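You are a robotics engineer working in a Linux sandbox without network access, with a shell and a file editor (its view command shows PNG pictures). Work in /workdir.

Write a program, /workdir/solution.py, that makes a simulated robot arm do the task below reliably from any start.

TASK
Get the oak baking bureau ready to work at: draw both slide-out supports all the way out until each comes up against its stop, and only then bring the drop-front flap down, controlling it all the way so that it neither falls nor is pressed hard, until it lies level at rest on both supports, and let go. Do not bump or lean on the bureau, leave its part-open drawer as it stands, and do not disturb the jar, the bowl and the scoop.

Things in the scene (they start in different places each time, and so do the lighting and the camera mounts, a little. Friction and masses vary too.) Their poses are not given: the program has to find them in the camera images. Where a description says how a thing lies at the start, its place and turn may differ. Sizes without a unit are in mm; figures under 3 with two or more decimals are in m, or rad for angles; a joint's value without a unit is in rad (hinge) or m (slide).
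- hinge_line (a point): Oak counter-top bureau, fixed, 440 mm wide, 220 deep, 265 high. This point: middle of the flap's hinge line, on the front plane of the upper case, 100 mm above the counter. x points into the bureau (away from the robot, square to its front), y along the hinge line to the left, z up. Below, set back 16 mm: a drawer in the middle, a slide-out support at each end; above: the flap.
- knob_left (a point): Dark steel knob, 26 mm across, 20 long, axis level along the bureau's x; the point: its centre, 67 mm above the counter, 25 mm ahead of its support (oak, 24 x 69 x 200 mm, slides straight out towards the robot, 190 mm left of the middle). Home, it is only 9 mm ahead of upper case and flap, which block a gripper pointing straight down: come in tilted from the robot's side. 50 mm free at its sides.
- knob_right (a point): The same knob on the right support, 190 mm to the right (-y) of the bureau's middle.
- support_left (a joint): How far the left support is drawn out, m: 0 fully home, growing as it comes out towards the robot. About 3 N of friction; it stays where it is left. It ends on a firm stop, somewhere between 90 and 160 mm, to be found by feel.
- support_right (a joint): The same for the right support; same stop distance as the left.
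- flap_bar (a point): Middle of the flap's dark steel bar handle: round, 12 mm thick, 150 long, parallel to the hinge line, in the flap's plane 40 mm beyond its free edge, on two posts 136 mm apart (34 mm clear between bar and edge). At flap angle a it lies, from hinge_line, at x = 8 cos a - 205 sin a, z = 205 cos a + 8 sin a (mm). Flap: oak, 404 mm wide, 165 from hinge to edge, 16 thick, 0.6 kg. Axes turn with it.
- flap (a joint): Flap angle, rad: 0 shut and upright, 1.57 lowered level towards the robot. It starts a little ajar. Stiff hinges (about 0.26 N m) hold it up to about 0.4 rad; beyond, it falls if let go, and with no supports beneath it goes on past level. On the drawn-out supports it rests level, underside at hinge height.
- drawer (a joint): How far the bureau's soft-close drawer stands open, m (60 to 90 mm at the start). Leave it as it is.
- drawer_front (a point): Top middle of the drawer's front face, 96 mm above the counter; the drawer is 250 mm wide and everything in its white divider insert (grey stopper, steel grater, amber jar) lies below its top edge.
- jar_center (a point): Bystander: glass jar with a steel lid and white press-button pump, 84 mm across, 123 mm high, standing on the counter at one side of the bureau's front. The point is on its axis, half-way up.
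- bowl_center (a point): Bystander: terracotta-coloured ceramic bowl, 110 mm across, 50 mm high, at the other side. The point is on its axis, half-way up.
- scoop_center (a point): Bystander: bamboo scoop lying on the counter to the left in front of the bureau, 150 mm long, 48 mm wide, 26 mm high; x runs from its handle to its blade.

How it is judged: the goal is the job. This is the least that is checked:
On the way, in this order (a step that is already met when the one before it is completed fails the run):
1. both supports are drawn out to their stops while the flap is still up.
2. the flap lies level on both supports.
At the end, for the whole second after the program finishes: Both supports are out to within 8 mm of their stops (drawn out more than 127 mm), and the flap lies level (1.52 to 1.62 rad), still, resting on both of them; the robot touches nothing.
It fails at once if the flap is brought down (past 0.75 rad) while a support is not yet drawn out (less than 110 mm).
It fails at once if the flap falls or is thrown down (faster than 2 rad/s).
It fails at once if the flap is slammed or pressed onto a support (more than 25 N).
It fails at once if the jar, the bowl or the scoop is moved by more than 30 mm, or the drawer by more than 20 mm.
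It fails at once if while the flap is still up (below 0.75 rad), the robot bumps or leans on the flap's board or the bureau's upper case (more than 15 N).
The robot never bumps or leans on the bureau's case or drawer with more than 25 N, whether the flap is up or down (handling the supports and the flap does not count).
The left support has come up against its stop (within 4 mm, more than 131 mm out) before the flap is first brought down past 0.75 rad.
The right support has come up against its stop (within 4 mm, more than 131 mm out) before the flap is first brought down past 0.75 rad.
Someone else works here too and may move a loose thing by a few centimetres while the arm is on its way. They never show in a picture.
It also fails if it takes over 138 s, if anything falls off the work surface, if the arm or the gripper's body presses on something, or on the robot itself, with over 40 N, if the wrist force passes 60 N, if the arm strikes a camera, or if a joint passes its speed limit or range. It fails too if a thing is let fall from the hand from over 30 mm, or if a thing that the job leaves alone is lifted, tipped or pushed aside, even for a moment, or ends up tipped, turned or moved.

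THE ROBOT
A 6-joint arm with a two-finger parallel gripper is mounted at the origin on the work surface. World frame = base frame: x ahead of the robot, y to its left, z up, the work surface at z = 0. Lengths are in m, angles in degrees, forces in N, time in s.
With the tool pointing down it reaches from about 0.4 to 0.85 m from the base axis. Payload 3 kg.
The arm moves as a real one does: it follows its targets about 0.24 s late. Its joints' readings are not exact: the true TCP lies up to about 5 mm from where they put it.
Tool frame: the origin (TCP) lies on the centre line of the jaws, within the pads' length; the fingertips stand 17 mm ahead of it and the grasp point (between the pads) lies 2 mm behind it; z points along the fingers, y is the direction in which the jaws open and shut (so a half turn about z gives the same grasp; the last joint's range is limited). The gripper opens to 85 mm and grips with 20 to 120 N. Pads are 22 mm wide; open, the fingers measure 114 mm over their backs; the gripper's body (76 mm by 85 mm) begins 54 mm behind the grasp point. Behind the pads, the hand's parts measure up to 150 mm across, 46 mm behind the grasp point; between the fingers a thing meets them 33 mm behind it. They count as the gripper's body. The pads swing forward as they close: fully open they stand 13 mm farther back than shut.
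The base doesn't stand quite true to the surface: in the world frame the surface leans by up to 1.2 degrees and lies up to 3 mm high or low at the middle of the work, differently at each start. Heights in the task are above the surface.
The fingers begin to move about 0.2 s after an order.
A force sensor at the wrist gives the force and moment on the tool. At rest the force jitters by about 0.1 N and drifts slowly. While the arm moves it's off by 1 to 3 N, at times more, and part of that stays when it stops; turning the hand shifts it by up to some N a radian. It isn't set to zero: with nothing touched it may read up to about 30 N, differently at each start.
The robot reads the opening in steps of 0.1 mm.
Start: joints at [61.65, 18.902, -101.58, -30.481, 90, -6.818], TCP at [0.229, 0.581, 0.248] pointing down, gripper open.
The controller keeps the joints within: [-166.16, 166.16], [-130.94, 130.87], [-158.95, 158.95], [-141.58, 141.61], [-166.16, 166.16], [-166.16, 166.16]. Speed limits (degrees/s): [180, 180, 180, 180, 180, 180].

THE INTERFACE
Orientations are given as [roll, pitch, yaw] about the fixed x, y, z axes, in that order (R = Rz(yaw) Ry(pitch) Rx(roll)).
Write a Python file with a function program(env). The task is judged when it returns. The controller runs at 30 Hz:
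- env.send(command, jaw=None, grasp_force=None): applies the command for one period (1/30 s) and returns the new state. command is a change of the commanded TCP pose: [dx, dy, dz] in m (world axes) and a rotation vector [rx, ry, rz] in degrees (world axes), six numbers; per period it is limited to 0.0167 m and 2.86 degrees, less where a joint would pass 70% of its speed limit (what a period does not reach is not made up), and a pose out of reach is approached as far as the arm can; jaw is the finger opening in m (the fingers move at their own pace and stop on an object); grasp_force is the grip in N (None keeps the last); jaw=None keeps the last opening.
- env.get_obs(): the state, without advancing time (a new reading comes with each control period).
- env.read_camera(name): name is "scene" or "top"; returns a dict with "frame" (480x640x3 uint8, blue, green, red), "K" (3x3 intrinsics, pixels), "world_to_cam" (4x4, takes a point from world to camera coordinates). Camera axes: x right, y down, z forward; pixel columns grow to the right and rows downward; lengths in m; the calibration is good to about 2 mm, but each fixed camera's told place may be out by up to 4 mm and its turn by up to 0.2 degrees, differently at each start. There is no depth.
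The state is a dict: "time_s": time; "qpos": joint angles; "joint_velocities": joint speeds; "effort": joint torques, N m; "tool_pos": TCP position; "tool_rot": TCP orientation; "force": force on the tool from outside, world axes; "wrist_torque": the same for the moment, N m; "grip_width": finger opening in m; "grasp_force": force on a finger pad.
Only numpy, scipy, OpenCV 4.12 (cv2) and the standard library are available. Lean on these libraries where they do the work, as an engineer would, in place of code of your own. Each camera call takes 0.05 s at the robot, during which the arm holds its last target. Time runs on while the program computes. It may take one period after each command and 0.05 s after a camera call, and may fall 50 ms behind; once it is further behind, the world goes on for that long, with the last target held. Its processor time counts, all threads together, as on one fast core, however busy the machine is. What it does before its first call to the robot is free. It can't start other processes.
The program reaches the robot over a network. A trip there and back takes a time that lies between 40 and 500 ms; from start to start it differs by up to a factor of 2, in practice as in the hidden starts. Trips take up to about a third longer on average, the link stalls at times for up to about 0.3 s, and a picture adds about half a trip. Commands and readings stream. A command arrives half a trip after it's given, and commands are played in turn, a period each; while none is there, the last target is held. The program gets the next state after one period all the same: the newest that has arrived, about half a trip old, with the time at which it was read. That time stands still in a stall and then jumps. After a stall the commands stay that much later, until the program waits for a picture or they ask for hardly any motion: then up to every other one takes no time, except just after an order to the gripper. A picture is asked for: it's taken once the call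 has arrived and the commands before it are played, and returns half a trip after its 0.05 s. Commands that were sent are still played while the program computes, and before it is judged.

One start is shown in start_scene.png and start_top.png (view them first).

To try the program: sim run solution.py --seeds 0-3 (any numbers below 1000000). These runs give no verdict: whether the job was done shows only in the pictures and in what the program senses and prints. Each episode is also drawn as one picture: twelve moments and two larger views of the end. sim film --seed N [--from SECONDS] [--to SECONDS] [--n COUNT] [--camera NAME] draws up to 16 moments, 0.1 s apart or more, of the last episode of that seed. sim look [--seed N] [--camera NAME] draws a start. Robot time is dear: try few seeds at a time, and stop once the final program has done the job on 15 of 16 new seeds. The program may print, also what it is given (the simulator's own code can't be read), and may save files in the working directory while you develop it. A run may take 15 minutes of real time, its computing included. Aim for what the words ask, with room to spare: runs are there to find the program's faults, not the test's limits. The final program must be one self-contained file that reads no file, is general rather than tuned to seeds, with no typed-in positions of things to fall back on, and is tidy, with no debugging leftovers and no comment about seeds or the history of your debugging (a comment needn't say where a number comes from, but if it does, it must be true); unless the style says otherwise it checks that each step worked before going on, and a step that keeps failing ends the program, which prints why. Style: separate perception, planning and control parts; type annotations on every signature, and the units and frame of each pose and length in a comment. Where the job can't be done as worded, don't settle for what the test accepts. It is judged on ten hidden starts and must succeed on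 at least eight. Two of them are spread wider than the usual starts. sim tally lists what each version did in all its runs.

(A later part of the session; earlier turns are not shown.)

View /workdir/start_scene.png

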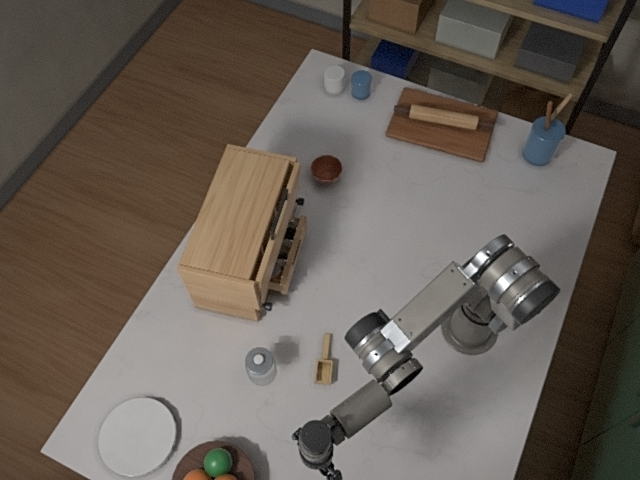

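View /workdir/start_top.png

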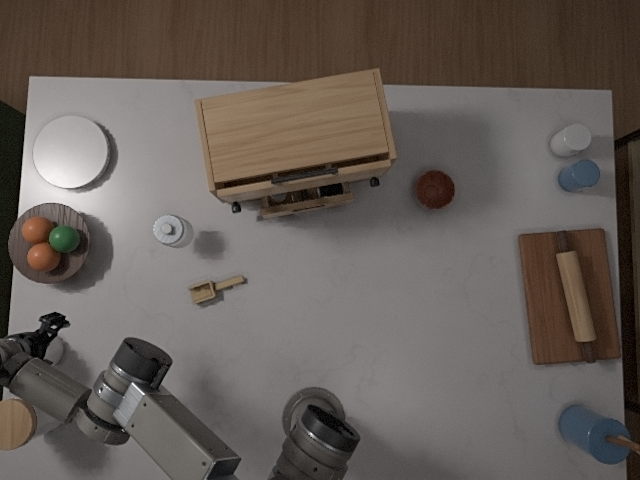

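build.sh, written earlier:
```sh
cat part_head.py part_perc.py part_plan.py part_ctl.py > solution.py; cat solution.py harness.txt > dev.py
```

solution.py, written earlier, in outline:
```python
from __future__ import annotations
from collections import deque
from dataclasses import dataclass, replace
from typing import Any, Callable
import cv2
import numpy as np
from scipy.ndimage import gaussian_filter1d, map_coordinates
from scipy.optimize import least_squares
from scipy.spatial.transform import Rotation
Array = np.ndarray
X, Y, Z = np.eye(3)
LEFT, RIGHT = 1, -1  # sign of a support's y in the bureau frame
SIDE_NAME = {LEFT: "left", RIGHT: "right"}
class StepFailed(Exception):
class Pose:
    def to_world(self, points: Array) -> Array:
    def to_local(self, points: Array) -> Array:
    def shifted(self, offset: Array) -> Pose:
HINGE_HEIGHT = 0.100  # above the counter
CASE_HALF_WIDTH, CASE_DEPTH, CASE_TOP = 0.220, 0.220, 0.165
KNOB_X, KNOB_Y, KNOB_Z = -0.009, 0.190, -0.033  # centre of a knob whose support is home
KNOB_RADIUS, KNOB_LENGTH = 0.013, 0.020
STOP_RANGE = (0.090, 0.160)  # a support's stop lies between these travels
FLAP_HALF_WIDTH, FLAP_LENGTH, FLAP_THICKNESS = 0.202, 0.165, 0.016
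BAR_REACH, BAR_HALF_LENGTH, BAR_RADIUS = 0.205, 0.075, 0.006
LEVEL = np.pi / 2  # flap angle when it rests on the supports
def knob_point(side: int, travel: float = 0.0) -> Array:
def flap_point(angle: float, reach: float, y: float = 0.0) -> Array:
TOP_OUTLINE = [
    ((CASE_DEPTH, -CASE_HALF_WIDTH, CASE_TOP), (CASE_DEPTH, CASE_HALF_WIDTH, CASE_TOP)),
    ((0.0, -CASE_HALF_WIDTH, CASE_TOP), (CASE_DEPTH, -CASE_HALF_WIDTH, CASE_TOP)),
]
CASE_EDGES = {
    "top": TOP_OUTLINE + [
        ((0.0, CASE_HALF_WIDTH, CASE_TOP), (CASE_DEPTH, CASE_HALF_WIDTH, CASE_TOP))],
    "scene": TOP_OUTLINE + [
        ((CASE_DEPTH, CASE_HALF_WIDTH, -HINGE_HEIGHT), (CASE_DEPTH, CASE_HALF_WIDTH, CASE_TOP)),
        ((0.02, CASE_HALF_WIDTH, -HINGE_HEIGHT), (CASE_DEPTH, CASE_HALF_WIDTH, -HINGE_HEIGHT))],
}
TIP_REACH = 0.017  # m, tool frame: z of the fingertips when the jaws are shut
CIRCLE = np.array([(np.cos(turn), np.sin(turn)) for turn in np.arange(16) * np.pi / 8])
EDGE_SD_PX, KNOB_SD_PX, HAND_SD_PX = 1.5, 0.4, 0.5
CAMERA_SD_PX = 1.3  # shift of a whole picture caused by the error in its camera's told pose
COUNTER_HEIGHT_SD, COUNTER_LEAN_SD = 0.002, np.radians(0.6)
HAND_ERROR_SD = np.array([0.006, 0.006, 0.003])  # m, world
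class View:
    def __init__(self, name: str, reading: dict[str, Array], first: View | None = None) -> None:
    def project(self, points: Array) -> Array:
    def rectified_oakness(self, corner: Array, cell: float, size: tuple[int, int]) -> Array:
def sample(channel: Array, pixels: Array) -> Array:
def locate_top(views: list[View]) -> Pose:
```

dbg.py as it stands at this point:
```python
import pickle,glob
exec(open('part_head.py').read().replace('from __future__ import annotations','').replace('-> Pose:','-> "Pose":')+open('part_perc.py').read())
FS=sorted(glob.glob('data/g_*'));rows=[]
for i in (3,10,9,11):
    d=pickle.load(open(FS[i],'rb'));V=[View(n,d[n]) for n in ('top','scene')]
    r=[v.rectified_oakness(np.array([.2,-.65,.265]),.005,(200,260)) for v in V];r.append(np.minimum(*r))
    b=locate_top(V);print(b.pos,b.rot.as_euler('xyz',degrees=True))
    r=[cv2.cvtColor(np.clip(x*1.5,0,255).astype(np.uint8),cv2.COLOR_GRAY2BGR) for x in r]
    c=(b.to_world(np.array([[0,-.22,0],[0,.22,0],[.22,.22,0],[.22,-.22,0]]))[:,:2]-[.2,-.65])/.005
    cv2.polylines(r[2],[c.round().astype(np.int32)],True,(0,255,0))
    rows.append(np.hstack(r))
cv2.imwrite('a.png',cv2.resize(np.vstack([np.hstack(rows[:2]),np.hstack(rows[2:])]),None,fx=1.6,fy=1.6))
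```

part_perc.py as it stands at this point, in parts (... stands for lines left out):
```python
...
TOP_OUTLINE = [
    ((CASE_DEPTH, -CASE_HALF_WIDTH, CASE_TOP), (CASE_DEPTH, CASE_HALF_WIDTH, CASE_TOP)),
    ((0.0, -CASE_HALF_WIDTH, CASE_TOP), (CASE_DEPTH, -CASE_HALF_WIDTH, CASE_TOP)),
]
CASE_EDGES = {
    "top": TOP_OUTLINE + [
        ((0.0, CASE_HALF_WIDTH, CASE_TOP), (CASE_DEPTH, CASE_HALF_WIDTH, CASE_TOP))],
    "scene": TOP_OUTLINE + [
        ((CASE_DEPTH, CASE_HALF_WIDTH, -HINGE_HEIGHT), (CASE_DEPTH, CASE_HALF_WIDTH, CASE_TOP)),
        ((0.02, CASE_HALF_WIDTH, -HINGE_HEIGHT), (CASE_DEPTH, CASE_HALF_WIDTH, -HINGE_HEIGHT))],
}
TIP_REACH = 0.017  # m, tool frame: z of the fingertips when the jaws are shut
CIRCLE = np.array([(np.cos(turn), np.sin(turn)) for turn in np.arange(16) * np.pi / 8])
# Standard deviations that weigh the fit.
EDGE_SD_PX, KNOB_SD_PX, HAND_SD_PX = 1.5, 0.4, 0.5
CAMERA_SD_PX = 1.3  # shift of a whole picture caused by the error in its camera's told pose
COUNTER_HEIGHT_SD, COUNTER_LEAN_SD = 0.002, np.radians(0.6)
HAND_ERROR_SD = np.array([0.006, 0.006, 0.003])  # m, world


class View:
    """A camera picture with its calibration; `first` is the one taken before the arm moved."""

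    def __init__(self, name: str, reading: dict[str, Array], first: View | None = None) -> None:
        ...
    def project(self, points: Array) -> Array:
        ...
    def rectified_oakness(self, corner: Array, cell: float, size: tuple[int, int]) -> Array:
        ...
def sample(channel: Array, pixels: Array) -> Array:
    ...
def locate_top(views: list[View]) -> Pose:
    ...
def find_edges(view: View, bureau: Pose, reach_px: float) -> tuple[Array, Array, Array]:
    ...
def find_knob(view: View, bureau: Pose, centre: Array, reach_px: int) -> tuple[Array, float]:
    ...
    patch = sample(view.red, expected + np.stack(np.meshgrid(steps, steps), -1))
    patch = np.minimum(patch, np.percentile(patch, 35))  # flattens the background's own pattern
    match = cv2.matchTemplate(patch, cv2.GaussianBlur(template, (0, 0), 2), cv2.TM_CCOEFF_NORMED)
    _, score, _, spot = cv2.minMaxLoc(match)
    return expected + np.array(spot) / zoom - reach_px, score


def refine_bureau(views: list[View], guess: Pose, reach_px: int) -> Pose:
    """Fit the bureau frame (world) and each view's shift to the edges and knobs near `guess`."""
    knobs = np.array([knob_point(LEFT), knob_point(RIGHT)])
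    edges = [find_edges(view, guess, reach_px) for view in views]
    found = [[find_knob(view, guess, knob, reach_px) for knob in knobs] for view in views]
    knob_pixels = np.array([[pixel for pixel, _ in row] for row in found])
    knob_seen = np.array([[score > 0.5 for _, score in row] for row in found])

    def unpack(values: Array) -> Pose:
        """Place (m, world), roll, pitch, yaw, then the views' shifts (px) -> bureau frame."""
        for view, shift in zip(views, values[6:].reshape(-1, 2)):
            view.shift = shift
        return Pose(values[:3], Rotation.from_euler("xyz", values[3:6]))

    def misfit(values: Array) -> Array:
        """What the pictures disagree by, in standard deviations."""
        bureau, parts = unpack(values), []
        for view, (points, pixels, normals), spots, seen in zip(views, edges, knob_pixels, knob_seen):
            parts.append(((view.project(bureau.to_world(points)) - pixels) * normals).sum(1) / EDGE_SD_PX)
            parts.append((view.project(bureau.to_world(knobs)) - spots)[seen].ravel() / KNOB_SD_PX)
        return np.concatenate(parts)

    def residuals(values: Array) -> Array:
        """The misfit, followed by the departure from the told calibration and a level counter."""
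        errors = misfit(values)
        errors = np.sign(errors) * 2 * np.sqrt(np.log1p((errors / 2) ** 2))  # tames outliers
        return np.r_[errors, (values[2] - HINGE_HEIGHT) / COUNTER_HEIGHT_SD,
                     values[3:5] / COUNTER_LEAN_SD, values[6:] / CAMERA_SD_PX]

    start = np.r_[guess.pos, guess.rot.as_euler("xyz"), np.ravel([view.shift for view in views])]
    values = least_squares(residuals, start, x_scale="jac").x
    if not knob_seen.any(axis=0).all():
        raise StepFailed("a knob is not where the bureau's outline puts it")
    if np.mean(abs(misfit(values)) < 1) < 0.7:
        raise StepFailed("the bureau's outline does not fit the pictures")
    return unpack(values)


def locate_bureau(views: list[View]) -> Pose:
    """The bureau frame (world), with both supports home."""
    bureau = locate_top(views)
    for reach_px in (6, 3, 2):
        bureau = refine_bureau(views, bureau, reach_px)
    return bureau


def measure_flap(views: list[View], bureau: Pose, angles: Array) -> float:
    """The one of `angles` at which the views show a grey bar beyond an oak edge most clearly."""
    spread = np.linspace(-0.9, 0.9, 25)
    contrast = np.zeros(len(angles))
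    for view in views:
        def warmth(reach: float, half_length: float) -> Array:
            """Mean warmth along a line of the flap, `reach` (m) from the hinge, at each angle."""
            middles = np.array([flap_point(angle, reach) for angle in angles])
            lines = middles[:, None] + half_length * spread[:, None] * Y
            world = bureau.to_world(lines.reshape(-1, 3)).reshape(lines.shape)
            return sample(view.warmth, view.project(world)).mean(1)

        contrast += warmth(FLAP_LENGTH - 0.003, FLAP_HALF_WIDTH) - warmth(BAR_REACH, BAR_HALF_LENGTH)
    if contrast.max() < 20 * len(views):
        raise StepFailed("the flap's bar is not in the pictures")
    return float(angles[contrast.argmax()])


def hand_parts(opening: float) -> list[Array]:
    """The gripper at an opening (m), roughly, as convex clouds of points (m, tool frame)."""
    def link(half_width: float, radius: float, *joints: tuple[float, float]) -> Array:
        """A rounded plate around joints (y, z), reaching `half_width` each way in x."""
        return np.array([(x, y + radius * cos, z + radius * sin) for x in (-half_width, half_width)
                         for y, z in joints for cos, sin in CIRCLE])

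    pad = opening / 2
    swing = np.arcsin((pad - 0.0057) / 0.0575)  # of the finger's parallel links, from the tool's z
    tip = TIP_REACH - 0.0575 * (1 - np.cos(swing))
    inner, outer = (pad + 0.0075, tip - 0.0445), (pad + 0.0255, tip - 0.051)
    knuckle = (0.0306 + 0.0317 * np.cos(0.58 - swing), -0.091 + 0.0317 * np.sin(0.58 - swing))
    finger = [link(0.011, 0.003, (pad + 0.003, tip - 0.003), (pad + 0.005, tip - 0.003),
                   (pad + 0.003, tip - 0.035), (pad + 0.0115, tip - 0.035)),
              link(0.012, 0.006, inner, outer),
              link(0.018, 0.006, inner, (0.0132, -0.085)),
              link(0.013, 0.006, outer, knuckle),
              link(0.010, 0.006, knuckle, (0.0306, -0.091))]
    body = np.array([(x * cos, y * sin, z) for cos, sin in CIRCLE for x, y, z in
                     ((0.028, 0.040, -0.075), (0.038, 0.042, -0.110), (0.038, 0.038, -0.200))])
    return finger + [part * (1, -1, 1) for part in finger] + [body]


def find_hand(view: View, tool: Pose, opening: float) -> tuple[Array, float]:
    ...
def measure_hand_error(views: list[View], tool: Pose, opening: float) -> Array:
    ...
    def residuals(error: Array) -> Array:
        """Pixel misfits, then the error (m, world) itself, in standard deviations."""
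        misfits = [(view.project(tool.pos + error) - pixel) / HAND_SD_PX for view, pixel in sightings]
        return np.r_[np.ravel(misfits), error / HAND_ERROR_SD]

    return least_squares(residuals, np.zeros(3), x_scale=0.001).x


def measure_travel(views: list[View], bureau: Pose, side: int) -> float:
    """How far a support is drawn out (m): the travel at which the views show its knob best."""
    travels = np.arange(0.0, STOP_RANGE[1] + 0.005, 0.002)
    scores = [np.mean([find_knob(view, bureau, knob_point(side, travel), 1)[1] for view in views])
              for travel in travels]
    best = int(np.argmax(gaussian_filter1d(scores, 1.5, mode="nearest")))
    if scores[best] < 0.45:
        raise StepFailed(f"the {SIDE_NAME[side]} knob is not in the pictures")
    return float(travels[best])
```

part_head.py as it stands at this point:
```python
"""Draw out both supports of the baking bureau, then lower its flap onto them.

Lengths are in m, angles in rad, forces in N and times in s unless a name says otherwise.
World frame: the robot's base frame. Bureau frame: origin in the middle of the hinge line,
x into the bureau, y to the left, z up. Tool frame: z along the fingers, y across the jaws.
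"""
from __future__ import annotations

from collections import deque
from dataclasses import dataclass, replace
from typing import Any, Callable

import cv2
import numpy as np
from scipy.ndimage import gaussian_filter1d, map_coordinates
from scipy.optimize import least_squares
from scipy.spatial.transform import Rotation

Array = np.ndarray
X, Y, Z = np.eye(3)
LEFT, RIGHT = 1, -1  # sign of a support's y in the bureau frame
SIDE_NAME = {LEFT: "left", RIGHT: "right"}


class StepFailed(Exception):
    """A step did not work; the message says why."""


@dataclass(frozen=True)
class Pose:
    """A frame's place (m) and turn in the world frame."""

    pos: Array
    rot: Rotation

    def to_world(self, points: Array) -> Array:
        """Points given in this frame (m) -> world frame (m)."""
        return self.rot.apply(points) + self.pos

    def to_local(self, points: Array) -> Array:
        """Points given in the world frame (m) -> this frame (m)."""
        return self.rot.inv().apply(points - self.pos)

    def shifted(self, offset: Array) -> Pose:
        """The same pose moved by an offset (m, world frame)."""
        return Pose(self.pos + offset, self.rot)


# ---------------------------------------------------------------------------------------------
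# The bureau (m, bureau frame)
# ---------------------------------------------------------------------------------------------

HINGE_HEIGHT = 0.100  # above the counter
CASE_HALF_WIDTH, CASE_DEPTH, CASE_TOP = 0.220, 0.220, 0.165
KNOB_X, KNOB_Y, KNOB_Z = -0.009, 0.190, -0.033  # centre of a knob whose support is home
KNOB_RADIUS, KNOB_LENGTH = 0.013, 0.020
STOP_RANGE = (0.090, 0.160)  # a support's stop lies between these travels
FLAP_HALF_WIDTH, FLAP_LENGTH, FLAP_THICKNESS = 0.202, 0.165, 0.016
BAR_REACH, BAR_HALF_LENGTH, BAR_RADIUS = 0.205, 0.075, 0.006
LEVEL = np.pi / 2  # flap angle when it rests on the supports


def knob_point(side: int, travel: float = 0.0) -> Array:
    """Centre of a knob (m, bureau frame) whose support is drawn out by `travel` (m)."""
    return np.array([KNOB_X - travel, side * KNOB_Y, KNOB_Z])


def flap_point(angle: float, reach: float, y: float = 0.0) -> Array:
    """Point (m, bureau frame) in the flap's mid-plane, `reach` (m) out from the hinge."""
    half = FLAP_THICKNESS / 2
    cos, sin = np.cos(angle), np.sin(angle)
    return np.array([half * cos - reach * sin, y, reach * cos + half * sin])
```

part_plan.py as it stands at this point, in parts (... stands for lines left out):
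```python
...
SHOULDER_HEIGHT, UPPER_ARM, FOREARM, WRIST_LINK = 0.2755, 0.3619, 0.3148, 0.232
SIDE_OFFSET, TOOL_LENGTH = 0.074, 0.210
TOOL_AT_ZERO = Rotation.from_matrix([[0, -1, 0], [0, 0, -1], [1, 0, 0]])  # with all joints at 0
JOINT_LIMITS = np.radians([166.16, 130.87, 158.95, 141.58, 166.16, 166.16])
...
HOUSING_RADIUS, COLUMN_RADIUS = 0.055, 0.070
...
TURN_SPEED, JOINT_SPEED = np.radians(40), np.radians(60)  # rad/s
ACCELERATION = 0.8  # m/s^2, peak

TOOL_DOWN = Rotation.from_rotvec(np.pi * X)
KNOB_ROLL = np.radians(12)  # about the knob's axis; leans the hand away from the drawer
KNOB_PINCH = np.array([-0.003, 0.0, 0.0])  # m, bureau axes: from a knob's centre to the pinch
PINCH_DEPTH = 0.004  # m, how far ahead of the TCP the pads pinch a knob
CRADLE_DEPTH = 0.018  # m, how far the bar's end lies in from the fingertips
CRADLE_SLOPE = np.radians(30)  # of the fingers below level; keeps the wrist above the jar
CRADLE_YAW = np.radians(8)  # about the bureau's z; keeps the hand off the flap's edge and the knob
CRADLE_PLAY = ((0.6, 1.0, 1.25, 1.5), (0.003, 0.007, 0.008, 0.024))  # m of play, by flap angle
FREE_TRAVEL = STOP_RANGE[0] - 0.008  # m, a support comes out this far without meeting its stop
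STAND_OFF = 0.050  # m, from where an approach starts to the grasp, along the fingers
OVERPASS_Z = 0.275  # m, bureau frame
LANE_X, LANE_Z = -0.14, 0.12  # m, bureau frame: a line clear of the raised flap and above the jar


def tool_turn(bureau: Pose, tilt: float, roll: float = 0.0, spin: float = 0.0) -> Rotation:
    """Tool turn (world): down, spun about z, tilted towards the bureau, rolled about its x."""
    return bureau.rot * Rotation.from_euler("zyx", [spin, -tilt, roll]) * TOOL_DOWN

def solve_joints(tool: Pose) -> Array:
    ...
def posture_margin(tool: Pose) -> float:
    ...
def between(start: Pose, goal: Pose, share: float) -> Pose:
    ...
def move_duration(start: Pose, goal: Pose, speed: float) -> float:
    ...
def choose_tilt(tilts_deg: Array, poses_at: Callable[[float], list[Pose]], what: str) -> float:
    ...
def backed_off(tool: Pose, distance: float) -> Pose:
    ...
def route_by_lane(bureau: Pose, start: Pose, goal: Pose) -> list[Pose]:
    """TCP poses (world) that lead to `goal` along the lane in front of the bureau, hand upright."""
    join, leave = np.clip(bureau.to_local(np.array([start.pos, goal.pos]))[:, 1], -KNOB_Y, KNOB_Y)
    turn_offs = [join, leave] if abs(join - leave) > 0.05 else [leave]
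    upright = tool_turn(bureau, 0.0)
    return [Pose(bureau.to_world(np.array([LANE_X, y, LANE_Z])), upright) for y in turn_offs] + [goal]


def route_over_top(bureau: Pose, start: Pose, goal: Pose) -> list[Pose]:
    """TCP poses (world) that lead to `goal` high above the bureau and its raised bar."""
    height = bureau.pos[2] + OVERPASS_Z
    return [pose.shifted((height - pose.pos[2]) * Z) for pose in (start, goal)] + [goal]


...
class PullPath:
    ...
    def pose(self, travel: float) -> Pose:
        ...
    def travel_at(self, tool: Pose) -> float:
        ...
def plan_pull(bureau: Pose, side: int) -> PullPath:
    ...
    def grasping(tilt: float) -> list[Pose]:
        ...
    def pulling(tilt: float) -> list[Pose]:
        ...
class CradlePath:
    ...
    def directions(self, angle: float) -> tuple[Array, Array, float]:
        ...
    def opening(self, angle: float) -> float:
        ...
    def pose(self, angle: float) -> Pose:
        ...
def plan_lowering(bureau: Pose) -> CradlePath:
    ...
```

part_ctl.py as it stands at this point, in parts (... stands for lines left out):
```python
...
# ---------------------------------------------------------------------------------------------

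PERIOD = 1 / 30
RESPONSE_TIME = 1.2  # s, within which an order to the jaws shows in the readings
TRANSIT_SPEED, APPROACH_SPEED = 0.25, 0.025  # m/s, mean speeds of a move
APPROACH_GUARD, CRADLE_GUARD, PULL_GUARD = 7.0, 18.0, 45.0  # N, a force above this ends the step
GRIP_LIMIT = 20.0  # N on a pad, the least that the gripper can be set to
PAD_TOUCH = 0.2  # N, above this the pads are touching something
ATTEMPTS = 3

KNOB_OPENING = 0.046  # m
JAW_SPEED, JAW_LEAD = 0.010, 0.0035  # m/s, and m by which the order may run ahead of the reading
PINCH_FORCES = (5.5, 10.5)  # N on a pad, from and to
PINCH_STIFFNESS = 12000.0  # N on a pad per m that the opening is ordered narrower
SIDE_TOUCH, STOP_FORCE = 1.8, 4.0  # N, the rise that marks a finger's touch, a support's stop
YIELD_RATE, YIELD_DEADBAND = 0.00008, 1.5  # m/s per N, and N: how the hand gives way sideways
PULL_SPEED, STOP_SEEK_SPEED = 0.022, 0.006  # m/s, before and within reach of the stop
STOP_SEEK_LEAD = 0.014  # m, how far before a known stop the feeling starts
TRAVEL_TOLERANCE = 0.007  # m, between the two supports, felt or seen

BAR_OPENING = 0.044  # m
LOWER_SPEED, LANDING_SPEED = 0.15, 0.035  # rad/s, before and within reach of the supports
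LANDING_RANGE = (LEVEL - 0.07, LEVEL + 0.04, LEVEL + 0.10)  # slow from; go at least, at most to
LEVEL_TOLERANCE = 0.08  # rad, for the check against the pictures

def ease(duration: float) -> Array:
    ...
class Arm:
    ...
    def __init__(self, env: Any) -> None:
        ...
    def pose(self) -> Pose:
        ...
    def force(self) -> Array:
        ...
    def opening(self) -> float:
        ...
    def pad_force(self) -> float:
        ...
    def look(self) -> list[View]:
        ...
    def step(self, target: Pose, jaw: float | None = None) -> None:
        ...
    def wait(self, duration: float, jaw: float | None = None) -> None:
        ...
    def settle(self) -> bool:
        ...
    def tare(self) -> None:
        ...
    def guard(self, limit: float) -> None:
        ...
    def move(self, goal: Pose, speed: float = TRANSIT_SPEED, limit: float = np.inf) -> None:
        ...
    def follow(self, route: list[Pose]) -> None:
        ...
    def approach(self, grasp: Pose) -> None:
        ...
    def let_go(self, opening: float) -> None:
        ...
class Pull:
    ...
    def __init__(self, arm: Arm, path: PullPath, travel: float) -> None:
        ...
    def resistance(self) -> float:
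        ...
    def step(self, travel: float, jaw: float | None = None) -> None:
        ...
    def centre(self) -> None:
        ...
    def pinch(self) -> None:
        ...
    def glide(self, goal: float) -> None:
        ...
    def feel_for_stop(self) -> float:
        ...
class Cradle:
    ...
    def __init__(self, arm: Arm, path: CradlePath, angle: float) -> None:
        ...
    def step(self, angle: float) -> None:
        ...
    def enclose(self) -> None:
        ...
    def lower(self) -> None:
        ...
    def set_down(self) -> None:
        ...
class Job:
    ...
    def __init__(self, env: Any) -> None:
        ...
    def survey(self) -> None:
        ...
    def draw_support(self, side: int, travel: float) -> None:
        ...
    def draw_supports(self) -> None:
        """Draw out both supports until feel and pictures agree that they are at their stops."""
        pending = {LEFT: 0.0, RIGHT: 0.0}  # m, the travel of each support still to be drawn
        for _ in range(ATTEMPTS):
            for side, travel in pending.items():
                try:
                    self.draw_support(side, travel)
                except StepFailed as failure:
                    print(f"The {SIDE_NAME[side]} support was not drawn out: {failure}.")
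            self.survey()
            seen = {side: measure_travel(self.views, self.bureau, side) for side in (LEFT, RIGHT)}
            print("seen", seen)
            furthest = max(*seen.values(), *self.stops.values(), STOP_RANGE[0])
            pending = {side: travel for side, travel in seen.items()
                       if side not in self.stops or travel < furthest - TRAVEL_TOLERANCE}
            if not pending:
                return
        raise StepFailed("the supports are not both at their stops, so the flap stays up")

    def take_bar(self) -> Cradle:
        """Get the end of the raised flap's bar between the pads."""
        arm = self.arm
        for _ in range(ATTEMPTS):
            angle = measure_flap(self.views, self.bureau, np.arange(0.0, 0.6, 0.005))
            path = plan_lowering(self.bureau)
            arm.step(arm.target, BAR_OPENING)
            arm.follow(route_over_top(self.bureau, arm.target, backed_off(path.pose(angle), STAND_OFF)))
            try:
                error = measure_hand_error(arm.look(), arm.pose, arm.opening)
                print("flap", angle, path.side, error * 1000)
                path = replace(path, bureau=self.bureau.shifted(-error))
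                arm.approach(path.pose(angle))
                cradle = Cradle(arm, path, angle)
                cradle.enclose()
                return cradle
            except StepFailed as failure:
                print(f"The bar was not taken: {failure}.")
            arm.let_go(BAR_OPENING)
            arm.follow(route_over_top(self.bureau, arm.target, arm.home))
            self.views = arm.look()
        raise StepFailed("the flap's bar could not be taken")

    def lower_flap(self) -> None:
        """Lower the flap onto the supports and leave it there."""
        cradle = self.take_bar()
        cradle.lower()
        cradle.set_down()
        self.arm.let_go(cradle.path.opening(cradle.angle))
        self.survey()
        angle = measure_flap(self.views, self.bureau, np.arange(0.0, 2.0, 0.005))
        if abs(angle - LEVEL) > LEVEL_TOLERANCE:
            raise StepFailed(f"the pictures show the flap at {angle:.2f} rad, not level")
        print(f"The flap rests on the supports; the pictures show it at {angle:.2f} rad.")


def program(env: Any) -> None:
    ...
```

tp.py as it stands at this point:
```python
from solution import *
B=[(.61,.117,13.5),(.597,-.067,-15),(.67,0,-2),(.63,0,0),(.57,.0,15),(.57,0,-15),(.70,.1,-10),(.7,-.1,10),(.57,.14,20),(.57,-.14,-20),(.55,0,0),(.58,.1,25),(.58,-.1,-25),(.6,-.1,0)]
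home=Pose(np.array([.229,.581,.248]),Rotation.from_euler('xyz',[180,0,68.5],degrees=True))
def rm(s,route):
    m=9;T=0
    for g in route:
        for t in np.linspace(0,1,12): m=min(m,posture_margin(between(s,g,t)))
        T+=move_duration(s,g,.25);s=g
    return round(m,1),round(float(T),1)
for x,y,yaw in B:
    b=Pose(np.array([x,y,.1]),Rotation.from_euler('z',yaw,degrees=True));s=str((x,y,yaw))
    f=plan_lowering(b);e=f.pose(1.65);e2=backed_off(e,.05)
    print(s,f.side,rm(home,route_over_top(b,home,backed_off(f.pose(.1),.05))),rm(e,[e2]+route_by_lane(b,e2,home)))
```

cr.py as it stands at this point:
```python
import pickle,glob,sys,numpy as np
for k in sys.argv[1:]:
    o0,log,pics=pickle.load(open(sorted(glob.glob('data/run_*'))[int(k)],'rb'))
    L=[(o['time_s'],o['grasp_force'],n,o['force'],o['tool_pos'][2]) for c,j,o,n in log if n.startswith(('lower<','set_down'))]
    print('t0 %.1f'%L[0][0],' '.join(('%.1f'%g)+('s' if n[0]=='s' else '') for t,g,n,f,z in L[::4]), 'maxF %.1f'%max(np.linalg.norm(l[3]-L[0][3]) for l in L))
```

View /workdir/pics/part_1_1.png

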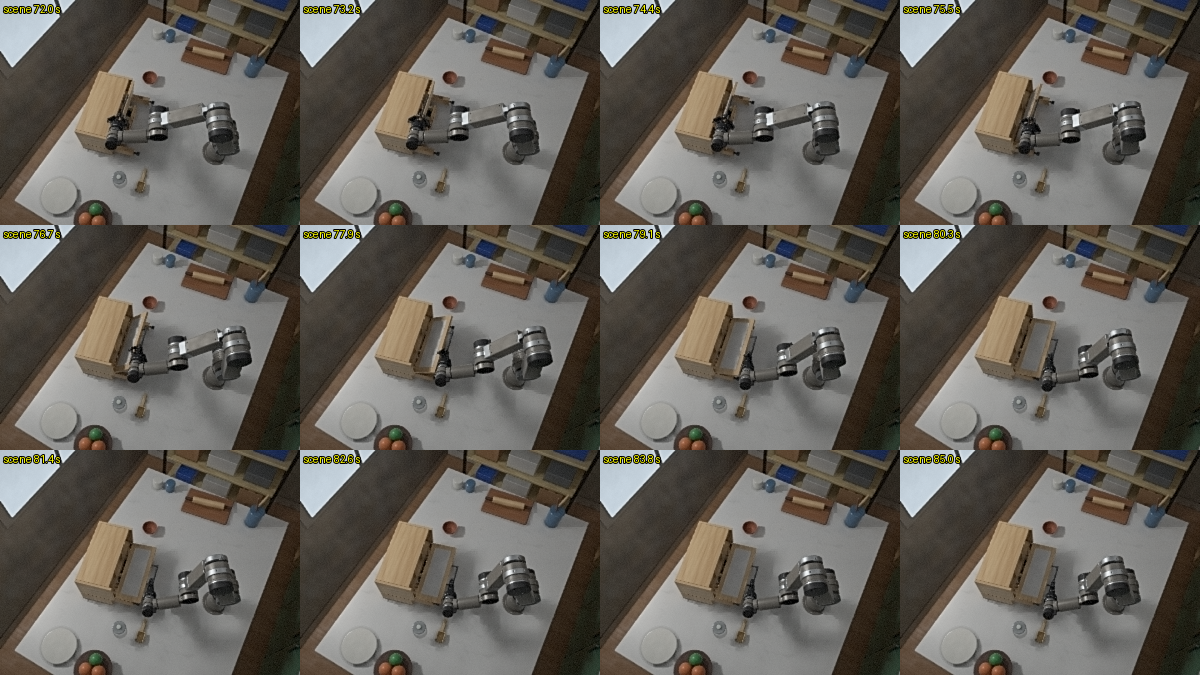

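```bash
cd /workdir; python3 - <<'E'
s=open('part_perc.py').read()
a=s.index("def measure_flap");b=s.index("def hand_parts")
s=s[:a]+'''def along_flap(view: View, channel: Array, bureau: Pose, angles: Array,
               reach: Array | float, y: Array | float) -> Array:
    """Mean of a channel at flap points (`reach` from the hinge, `y` along it; m) for each angle."""
    reach, y = np.broadcast_arrays(reach, y)
    points = np.array([flap_point(angle, reach, y) for angle in angles])
    return sample(channel, view.project(bureau.to_world(points.reshape(-1, 3)))).reshape(len(angles), -1).mean(1)


def measure_raised_flap(views: list[View], bureau: Pose) -> float:
    """Angle of the raised flap: where the views best show a grey bar beyond an oak edge."""
    angles, spread = np.arange(0.0, 0.6, 0.005), np.linspace(-0.9, 0.9, 25)
    contrast = np.mean([
        along_flap(view, view.warmth, bureau, angles, FLAP_LENGTH - 0.003, FLAP_HALF_WIDTH * spread)
        - along_flap(view, view.warmth, bureau, angles, BAR_REACH, BAR_HALF_LENGTH * spread)
        for view in views], axis=0)
    if contrast.max() < 20:
        raise StepFailed("the pictures do not show the flap raised")
    return float(angles[contrast.argmax()])


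def measure_lowered_flap(views: list[View], bureau: Pose) -> float:
    """Angle of the lowered flap: where the views best show its dark handle against the counter."""
    angles, spread = np.arange(1.0, 2.0, 0.005), np.linspace(-0.8, 0.8, 15)
    post_reach = FLAP_LENGTH + (BAR_REACH - FLAP_LENGTH) * (1 + spread / 2) / 2
    reach = np.r_[np.full(15, BAR_REACH), post_reach, post_reach]
    y = np.r_[BAR_HALF_LENGTH * spread, np.full(15, POST_Y), np.full(15, -POST_Y)]
    sideways = np.repeat([[0.012, 0.0], [0.0, 0.012], [0.0, 0.012]], 15, axis=0).T  # m, reach and y
    contrast = np.mean([
        along_flap(view, view.red, bureau, angles, reach + sign * sideways[0], y + sign * sideways[1])
        - along_flap(view, view.red, bureau, angles, reach, y)
        for view in views for sign in (1, -1)], axis=0)
    if contrast.max() < 10:
        raise StepFailed("the pictures do not show the flap lowered")
    return float(angles[contrast.argmax()])


'''+s[b:]
a=s.index("    best = int(np.argmax(gaussian")
s=s[:a]+'''    if max(scores) < 0.45:
        raise StepFailed(f"the {SIDE_NAME[side]} knob is not in the pictures")
    best = travels[np.argmax(scores)]
    shifts, misses = [], []  # px: how the knob's image moves per m of travel; seen less expected
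    for view in views:
        here, further = view.project(bureau.to_world(np.array([knob_point(side, best + d) for d in (0, 0.01)])))
        shifts.extend((further - here) / 0.01)
        misses.extend(find_knob(view, bureau, knob_point(side, best), 2)[0] - here)
    return float(best + np.dot(shifts, misses) / np.dot(shifts, shifts))


'''
s=s.replace("STOP_RANGE[1] + 0.005, 0.002)","STOP_RANGE[1] + 0.005, 0.004)")
open('part_perc.py','w').write(s)
s=open('part_head.py').read()
s=s.replace('''def flap_point(angle: float, reach: float, y: float = 0.0) -> Array:
    """Point (m, bureau frame) in the flap's mid-plane, `reach` (m) out from the hinge."""''','''def flap_point(angle: float, reach: Array | float, y: Array | float) -> Array:
    """Points (m, bureau frame) in the flap's mid-plane, `reach` (m) out from the hinge, at `y` (m)."""''')
s=s.replace("return np.array([half * cos - reach * sin, y, reach * cos + half * sin])","return np.stack([half * cos - reach * sin, y, reach * cos + half * sin], axis=-1)")
s=s.replace("BAR_REACH, BAR_HALF_LENGTH, BAR_RADIUS = 0.205, 0.075, 0.006","BAR_REACH, BAR_HALF_LENGTH, BAR_RADIUS, POST_Y = 0.205, 0.075, 0.006, 0.068")
open('part_head.py','w').write(s)
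s=open('part_plan.py').read()
a=s.index("def route_over_top");b=s.index("@dataclass(frozen=True)\nclass PullPath")
s=s[:a]+'''def before_bar(bureau: Pose, stand_off: Pose) -> Pose:
    """TCP pose (world) in front of the raised flap from which to reach a stand-off by the bar."""
    return stand_off.shifted(bureau.rot.apply(BAR_ENTRY))


'''+s[b:]
s=s.replace("OVERPASS_Z = 0.275  # m, bureau frame\n","BAR_ENTRY = np.array([-0.10, 0.0, 0.03])  # m, bureau axes: from the stand-off by the bar\n").replace("np.radians(30)  # of the fingers","np.radians(26)  # of the fingers")
open('part_plan.py','w').write(s)
s=open('part_ctl.py').read()
s=s.replace("measure_flap(self.views, self.bureau, np.arange(0.0, 0.6, 0.005))","measure_raised_flap(self.views, self.bureau)").replace("measure_flap(self.views, self.bureau, np.arange(0.0, 2.0, 0.005))","measure_lowered_flap(self.views, self.bureau)")
s=s.replace("""            arm.follow(route_over_top(self.bureau, arm.target, backed_off(path.pose(angle), STAND_OFF)))
""","""            stand_off = backed_off(path.pose(angle), STAND_OFF)
            arm.follow([before_bar(self.bureau, stand_off), stand_off])
""").replace("arm.follow(route_over_top(self.bureau, arm.target, arm.home))","arm.follow([before_bar(self.bureau, stand_off), arm.home])")
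s=s.replace("PAD_TOUCH = 0.2","PAD_TOUCH = 0.05").replace("PINCH_STIFFNESS = 12000.0","PINCH_STIFFNESS = 10000.0")
s=s.replace("TRAVEL_TOLERANCE = 0.007  # m, between the two supports, felt or seen","SEEN_TOLERANCE, FELT_TOLERANCE = 0.005, 0.012  # m: short of the other support; of the felt stop")
s=s.replace("""            furthest = max(*seen.values(), *self.stops.values(), STOP_RANGE[0])
            pending = {side: travel for side, travel in seen.items()
                       if side not in self.stops or travel < furthest - TRAVEL_TOLERANCE}
""","""            least = max(*seen.values(), STOP_RANGE[0]) - SEEN_TOLERANCE
            pending = {side: travel for side, travel in seen.items()
                       if travel < max(least, self.stops.get(side, np.inf) - FELT_TOLERANCE)}
""")
open('part_ctl.py','w').write(s)
s=open('tp.py').read()
s=s.replace("route_over_top(b,home,backed_off(f.pose(.1),.05))","[before_bar(b,backed_off(f.pose(.1),.05)),backed_off(f.pose(.1),.05)]")
open('tp.py','w').write(s)
E
sh build.sh; python3 tp.py; cat > post2.py <<'E'
import pickle,glob,sys
from solution import *
for k in sys.argv[1:]:
    o0,log,pics=pickle.load(open(sorted(glob.glob('data/run_*'))[int(k)],'rb'))
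    F=[View(n,r) for _,n,r in pics[:2]];b=locate_bureau(F)
    G=[[View(n,r,f) for (_,n,r),f in zip(pics[i:i+2],F)] for i in range(0,len(pics),2)]
    print([round(measure_travel(G[j],b,s),4) for j in (0,3) for s in (1,-1)],[round(measure_travel([v],b,s),4) for v in G[3] for s in (1,-1)],measure_raised_flap(G[0],b),measure_raised_flap(G[3],b),measure_lowered_flap(G[-1],b))
    print('free pad max',max(o['grasp_force'] for c,j,o,n in log if n.startswith('move<follow<survey')))
    for j in (1,2,4):
        o=log[pics[2*j][0]-1][2];T=Pose(o['tool_pos'],Rotation.from_euler('xyz',o['tool_rot'],degrees=True))
        print([round(find_hand(v,T,o['grip_width'])[1],2) for v in G[j]],end=' ')
    print()
E
python3 post2.py -1
```

```text
(0.61, 0.117, 13.5) 1 (9, 2.6) (3.0, 4.4)
(0.597, -0.067, -15) 1 (9, 3.2) (5.1, 5.0)
(0.67, 0, -2) 1 (9, 3.1) (5.5, 4.8)
(0.63, 0, 0) 1 (9, 3.0) (4.0, 4.8)
(0.57, 0.0, 15) -1 (5.4, 4.5) (3.0, 5.4)
(0.57, 0, -15) 1 (9, 2.9) (4.9, 5.0)
(0.7, 0.1, -10) -1 (2.2, 5.0) (2.1, 5.5)
(0.7, -0.1, 10) 1 (6.1, 5.4) (0.6, 5.3)
(0.57, 0.14, 20) -1 (4.5, 4.4) (3.8, 5.0)
(0.57, -0.14, -20) 1 (9, 3.4) (4.4, 5.1)
(0.55, 0, 0) 1 (9, 2.9) (2.5, 4.6)
(0.58, 0.1, 25) -1 (5.4, 4.3) (3.4, 5.1)
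(0.58, -0.1, -25) 1 (9, 3.2) (5.4, 5.2)
(0.6, -0.1, 0) -1 (4.7, 4.8) (4.2, 5.7)
[-0.0004, 0.0001, 0.1322, 0.1311] [0.1323, 0.1313, 0.1316, 0.1309] 0.12 0.125 1.5699999999999878
free pad max 0.0
[0.93, 0.84] [0.9, 0.93] [0.83, 0.82]
```

```bash
cd /workdir; sim run dev.py --seeds 20-22; python3 cr.py -3 -2 -1; python3 post2.py -3 -2 -1
```

```text
seed 20: ran (93.85 s, 0.47 s of it while the program computed)
  peaks (forces smoothed over 0.04 s; joint_speed as a share of its limit): {'wrist_N': 31.03, 'joint_speed': 0.49}
  printed:
    hand [-1.37267501 -0.35789154  0.45152988] [39. 33.]
    touch 0.0022900000000000004
    pinch 0.0252 0.025436999999999998 8.461283115466358 [-12.51674784  -5.02797454   7.79135374]
    felt 0.1358470654448346 3.4174457458519583 14.727531077391587 7.2567712620366365 [-5.53910623e-05 -1.22061958e-03  2.75057029e-04]
    The left support met its stop 136 mm out.
    hand [ 0.96860741 -1.81602061 -0.15485333] [42. 33.]
    touch 0.0019424999999999998
    pinch 0.0252 0.025436999999999998 9.17236405195581 [ -1.57882885 -18.11120723   0.04960026]
    felt 0.1335154105187072 4.062507904944348 14.671467986476658 7.7215256306226365 [-0.0001472  -0.00355534 -0.00071185]
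    The right support met its stop 134 mm out.
    seen {1: 0.1365442570442408, -1: 0.13480614196694612}
    flap 0.1 1 [-0.00656438  0.830624    1.84299458]
    bar 0.011259 20.088935494422913 [-0.74587715  0.66818568 -0.71669326]
    The flap rests on the supports; the pictures show it at 1.59 rad.
    data/run_1799218029462.pkl
seed 21: ran (91.57 s, 0.43 s of it while the program computed)
  peaks (forces smoothed over 0.04 s; joint_speed as a share of its limit): {'wrist_N': 30.11, 'joint_speed': 0.5}
  printed:
    hand [-0.4100965   7.00946275  2.51625391] [41. 41.]
    touch 0.0013864999999999988
    pinch 0.0252 0.025436999999999998 8.158883181167766 [-3.10030629 -5.81011266  9.46272106]
    felt 0.13409191333426113 3.2252488689634617 15.05392870423952 8.008963082393166 [ 4.09034218e-05  7.41375117e-04 -1.62404541e-04]
    The left support met its stop 134 mm out.
    hand [ 3.00818391  4.90961533 -0.3824178 ] [41. 29.]
    touch 0.0029154999999999997
    pinch 0.0252 0.025297999999999998 7.783722399326507 [ 2.74685044 -3.15295728 -4.87320305]
    felt 0.13320927072435337 2.864778139550287 13.399440567759518 7.766874980006833 [-0.00013855 -0.00241374 -0.00049901]
    The right support met its stop 133 mm out.
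    seen {1: 0.13364874052697423, -1: 0.13438575323698093}
    flap 0.105 1 [1.20924254 4.67428295 4.73919754]
    bar 0.01112 20.205269381403923 [ 0.42334159  0.53310154 -0.90274842]
    The flap rests on the supports; the pictures show it at 1.58 rad.
    data/run_1799218029289.pkl
seed 22: ran (92.37 s, 0.44 s of it while the program computed)
  peaks (forces smoothed over 0.04 s; joint_speed as a share of its limit): {'wrist_N': 26.98, 'joint_speed': 0.49}
  printed:
    hand [-4.28917705  3.7741529   1.26307366] [39. 24.]
    pinch 0.0252 0.025436999999999998 7.75108484303928 [-3.07971716 -1.9099592   5.76853915]
    felt 0.1310985433183391 2.34422722667706 14.23860886963209 7.309909609321039 [-0.00013417  0.00105623 -0.00022468]
    The left support met its stop 131 mm out.
    hand [-2.81452233  2.14740523  1.09650504] [43. 43.]
    touch 0.002012
    pinch 0.0252 0.025436999999999998 8.982526180837368 [  0.33683422 -19.03999266   0.68944236]
    felt 0.13277835152950382 3.314568669975574 16.53130778224047 8.264420480991248 [ 0.00026481 -0.00214909 -0.00046355]
    The right support met its stop 133 mm out.
    seen {1: 0.12920746443548772, -1: 0.13242043184308716}
    flap 0.09 1 [-2.85111656  2.26384316 -0.77868782]
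    bar 0.011259 19.782570898532867 [ 0.18379859  0.2711504  -0.70106486]
    The flap rests on the supports; the pictures show it at 1.59 rad.
    data/run_1799218029337.pkl
seed 20 drawn, picture: /workdir/pics/film_21_20.png
seed 21 drawn, picture: /workdir/pics/film_21_21.png
seed 22 drawn, picture: /workdir/pics/film_21_22.png
3 run
t0 70.8 20.2 0.0 0.0 0.0 0.0 0.0 0.0 0.3 0.7 0.7 0.7 0.6 0.6 0.5 0.5 0.6 0.6 0.5 0.5 0.4 0.4 0.4 0.4 0.3 0.3 0.3 0.2 0.2 0.1 0.1 0.1 0.0 0.0 0.0 0.0 0.1 0.1 0.1 0.2 0.2 0.2 0.2 0.3 0.3 0.3 0.4 0.4 0.4 0.4 0.4 0.5 0.6 0.5 0.6 0.6 0.5 0.6 0.6 0.6 0.6 0.6 0.6 0.6 0.4 0.6 0.6 0.6 0.5 0.5 0.5 0.5s 0.5s 0.5s 0.5s 0.6s 0.6s 0.6s 0.7s 0.5s 0.5s 0.6s 0.6s 0.6s 0.0s 0.0s 0.0s 0.0s 0.0s 0.0s 0.0s 0.0s 0.0s 0.0s 0.0s maxF 3.0
t0 70.8 19.8 0.0 0.0 0.0 0.0 0.0 0.0 0.0 0.8 0.7 0.6 0.6 0.6 0.6 0.6 0.5 0.5 0.5 0.5 0.5 0.5 0.5 0.4 0.4 0.4 0.4 0.4 0.3 0.3 0.3 0.2 0.2 0.1 0.1 0.1 0.0 0.0 0.0 0.0 0.0 0.0 0.1 0.1 0.2 0.2 0.2 0.3 0.3 0.4 0.4 0.4 0.5 0.4 0.5 0.5 0.5 0.5 0.4 0.4 0.4 0.2 0.4 0.4 0.4 0.4 0.3 0.4 0.4 0.3 0.4 0.4 0.4s 0.4s 0.9s 1.2s 1.3s 1.3s 1.3s 1.3s 1.2s 1.3s 1.3s 1.2s 1.2s 1.3s 1.2s 1.2s 1.2s 1.1s 1.2s 1.2s 1.1s 1.1s 1.0s 1.1s 1.1s 0.0s 0.0s maxF 5.3
t0 72.7 20.1 1.1 0.0 0.0 0.0 0.0 0.0 0.0 0.7 0.7 0.7 0.7 0.7 0.6 0.6 0.5 0.6 0.6 0.6 0.5 0.5 0.5 0.4 0.4 0.3 0.3 0.3 0.2 0.2 0.2 0.1 0.1 0.1 0.0 0.0 0.0 0.0 0.1 0.1 0.1 0.2 0.3 0.2 0.3 0.3 0.4 0.4 0.4 0.5 0.5 0.5 0.5 0.5 0.5 0.5 0.5 0.5 0.5 0.5 0.5 0.4 0.6 0.6 0.5 0.5 0.5 0.5 0.5 0.5 0.5 0.5 0.5s 0.5s 0.5s 0.5s 0.5s 0.5s 0.5s 0.6s 0.6s 0.6s 0.6s 0.7s 0.7s 0.7s 0.7s 0.7s 0.0s 0.0s 0.0s 0.0s 0.0s 0.0s 0.0s maxF 5.7
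[-0.0003, 0.0001, 0.1336, 0.1344] [0.1353, 0.1353, 0.1317, 0.1327] 0.105 0.105 1.5849999999999875
free pad max 0.0
[0.91, 0.89] [0.94, 0.93] [0.68, 0.74] 
[-0.0001, -0.0001, 0.1292, 0.1324] [0.1293, 0.1325, 0.1292, 0.1322] 0.09 0.09 1.5949999999999873
free pad max 0.0
[0.91, 0.79] [0.93, 0.9] [0.75, 0.82] 
[-0.001, 0.0003, 0.1365, 0.1348] [0.1379, 0.1352, 0.1342, 0.1342] 0.1 0.1 1.5949999999999873
free pad max 0.0
[0.89, 0.89] [0.94, 0.93] [0.7, 0.82]
```

View /workdir/pics/film_21_22.png

```bash
cd /workdir; python3 - <<'E'
s=open('part_perc.py').read()
a=s.index("def refine_bureau");b=s.index("def along_flap")
c=s.index("def measure_travel")
mt=s[c:]; s=s[:c]
s=s[:a]+mt+'''def refine_bureau(views: list[View], guess: Pose, travels: Array, reach_px: int) -> tuple[Pose, float]:
    """Fit the bureau frame (world) and each view's shift to the edges and knobs near `guess`.

    `travels` (m) is roughly how far the left and the right support stand out. Also returns the
    share of the measurements that agree with the fit.
    """
    def knobs_at(travels: Array) -> Array:
        """Both knobs' centres (m, bureau frame) at the given travels (m)."""
        return np.array([knob_point(side, travel) for side, travel in zip(SIDES, travels)])

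    edges = [find_edges(view, guess, reach_px) for view in views]
    found = [[find_knob(view, guess, knob, reach_px) for knob in knobs_at(travels)] for view in views]
    knob_pixels = np.array([[pixel for pixel, _ in row] for row in found])
    knob_seen = np.array([[score > 0.5 for _, score in row] for row in found])

    def unpack(values: Array) -> Pose:
        """Place (m, world), roll, pitch, yaw, two travels (m), the views' shifts (px) -> frame."""
        for view, shift in zip(views, values[8:].reshape(-1, 2)):
            view.shift = shift
        return Pose(values[:3], Rotation.from_euler("xyz", values[3:6]))

    def misfit(values: Array) -> Array:
        """What the pictures disagree by, in standard deviations."""
        bureau, parts = unpack(values), []
        knobs = bureau.to_world(knobs_at(values[6:8]))
        for view, (points, pixels, normals), spots, seen in zip(views, edges, knob_pixels, knob_seen):
            across = ((view.project(bureau.to_world(points)) - pixels) * normals).sum(1)
            parts += [across / EDGE_SD_PX, (view.project(knobs) - spots)[seen].ravel() / KNOB_SD_PX]
        return np.concatenate(parts)

    def residuals(values: Array) -> Array:
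        """The misfit, followed by each departure from what was known beforehand."""
        errors = misfit(values)
        errors = np.sign(errors) * np.sqrt(np.log1p(errors**2))  # tames outliers
        return np.r_[errors, (values[2] - HINGE_HEIGHT) / COUNTER_HEIGHT_SD, values[3:5] / COUNTER_LEAN_SD,
                     (values[6:8] - travels) / TRAVEL_SD, values[8:] / CAMERA_SD_PX]

    start = np.r_[guess.pos, guess.rot.as_euler("xyz"), travels, np.ravel([view.shift for view in views])]
    values = least_squares(residuals, start, x_scale="jac").x
    agreement = float(np.mean(abs(misfit(values)) < 1))
    return unpack(values), agreement


def locate_bureau(views: list[View]) -> Pose:
    """The bureau frame (world). The views keep the shifts that are fitted along with it."""
    bureau, agreement = refine_bureau(views, locate_top(views), np.zeros(2), 6)
    travels = np.array([measure_travel(views, bureau, side) for side in SIDES])
    for reach_px in (3, 2):
        bureau, agreement = refine_bureau(views, bureau, travels, reach_px)
    if agreement < 0.6:
        raise StepFailed("the bureau's outline does not fit the pictures")
    return bureau


'''+s[b:]
s=s.replace("HAND_ERROR_SD =","TRAVEL_SD = 0.010  # m\nHAND_ERROR_SD =").replace("travels = np.arange(0.0, STOP_RANGE[1]","travels = np.arange(-0.004, STOP_RANGE[1]")
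open('part_perc.py','w').write(s)
s=open('part_head.py').read()
s=s.replace("LEFT, RIGHT = 1, -1  #","SIDES = LEFT, RIGHT = 1, -1  #")
open('part_head.py','w').write(s)
E
sh build.sh; cat > post3.py <<'E'
import pickle,glob,sys,time
from solution import *
np.set_printoptions(precision=1,suppress=True,linewidth=200)
def one(F,G=None):
    t=time.process_time();b=locate_bureau(F);t=time.process_time()-t
    ag=refine_bureau(F,b,np.array([measure_travel(F,b,s) for s in SIDES]),2)[1]
    print(b.pos*1e3,b.rot.as_euler('xyz',degrees=True),'start',np.array([measure_travel(F,b,s) for s in SIDES])*1e3,'a',measure_raised_flap(F,b),'ag %.2f %.2fs'%(ag,t),end=' ')
    return b
if len(sys.argv)<2:
  for f in sorted(glob.glob('data/g_*')):
    d=pickle.load(open(f,'rb'));one([View(n,d[n]) for n in ('top','scene')]);print()
for f in sorted(glob.glob('data/run_*'))[int(sys.argv[1]) if len(sys.argv)>1 else 5:]:
    o0,log,pics=pickle.load(open(f,'rb'))
    F=[View(n,r) for _,n,r in pics[:2]];b=one(F)
    G=[[View(n,r,f) for (_,n,r),f in zip(pics[i:i+2],F)] for i in range(0,len(pics),2)]
    if len(G)==6: print('end',np.array([measure_travel(G[3],b,s) for s in SIDES])*1e3,'%.3f'%measure_lowered_flap(G[-1],b),end='')
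    print()
E
python3 post3.py
```

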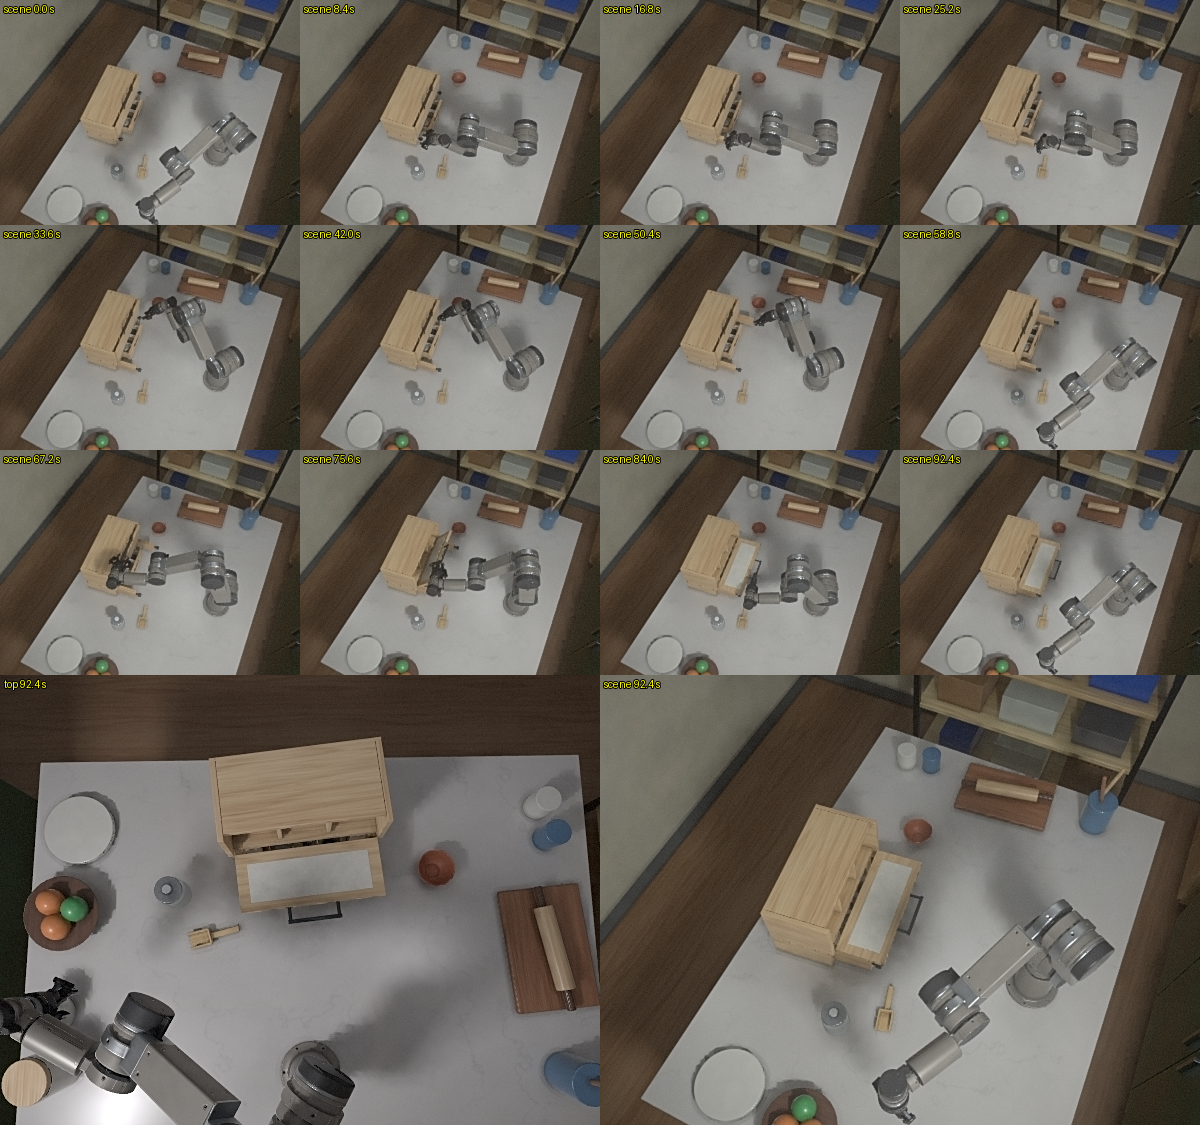

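```text
[609.1 117.6  98.6] [ 0.3  0.3 13.9] start [-2.7  1.7] a 0.12 ag 0.96 1.03s 
[650.3  26.7  99.6] [0.6 0.1 2.3] start [-0.9 -1.9] a 0.16 ag 1.00 0.98s 
[595.3 -65.7  98.5] [  0.7   0.2 -15. ] start [-2.8 -2.4] a 0.18 ag 0.98 1.04s 
[604.8  34.6  98.5] [ 0.6  0.3 -4. ] start [-2.8  0.4] a 0.15 ag 0.94 1.02s 
[644.3 -35.8  99.8] [0.2 0.  4.4] start [-4. -4.] a 0.19 ag 1.00 0.91s 
[663.1 -65.3  99.1] [ 0.2  0.2 -1.6] start [-0.2  2.6] a 0.105 ag 1.00 0.93s 
[668.9  -0.2  98.5] [ 0.1  0.3 -1.6] start [-1.7  1.9] a 0.21 ag 0.98 0.97s 
[611.   42.9  99.2] [0.2 0.3 3. ] start [-0.1  3.4] a 0.165 ag 1.00 1.01s 
[657.4  40.3  99.6] [ 0.5  0.1 -0.4] start [ 1.1 -2.4] a 0.20500000000000002 ag 0.98 0.96s 
[634.1 -77.8  98.5] [ 0.1  0.3 -4. ] start [-1.   0.7] a 0.17500000000000002 ag 0.94 1.04s 
[652.  -61.1  98.5] [ 0.4  0.3 -6.9] start [ 0.7 -1. ] a 0.18 ag 1.00 0.95s 
[643.4 -31.2  98.9] [ 0.1  0.1 -6.8] start [-3.5  0.9] a 0.16 ag 0.98 1.03s 
[609.1 117.6  98.5] [ 0.3  0.3 13.9] start [-2.7  1.7] a 0.12 ag 0.94 1.09s end [129.7 132.8] 1.595
[667.   46.5  98.8] [-0.2  0.4 -2.8] start [-1.9  1. ] a 0.1 ag 0.98 1.05s end [131.2 134.6] 1.570
[634.1   7.3  99. ] [-0.1  0.4  6.8] start [ 1.8 -0.3] a 0.09 ag 1.00 1.01s end [130.7 132.3] 1.590
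[658.  -11.5 100.8] [-0.4 -0.1 -2. ] start [-4.7 -1.2] a 0.095 ag 1.00 1.00s end [132.2 134. ] 1.570
```

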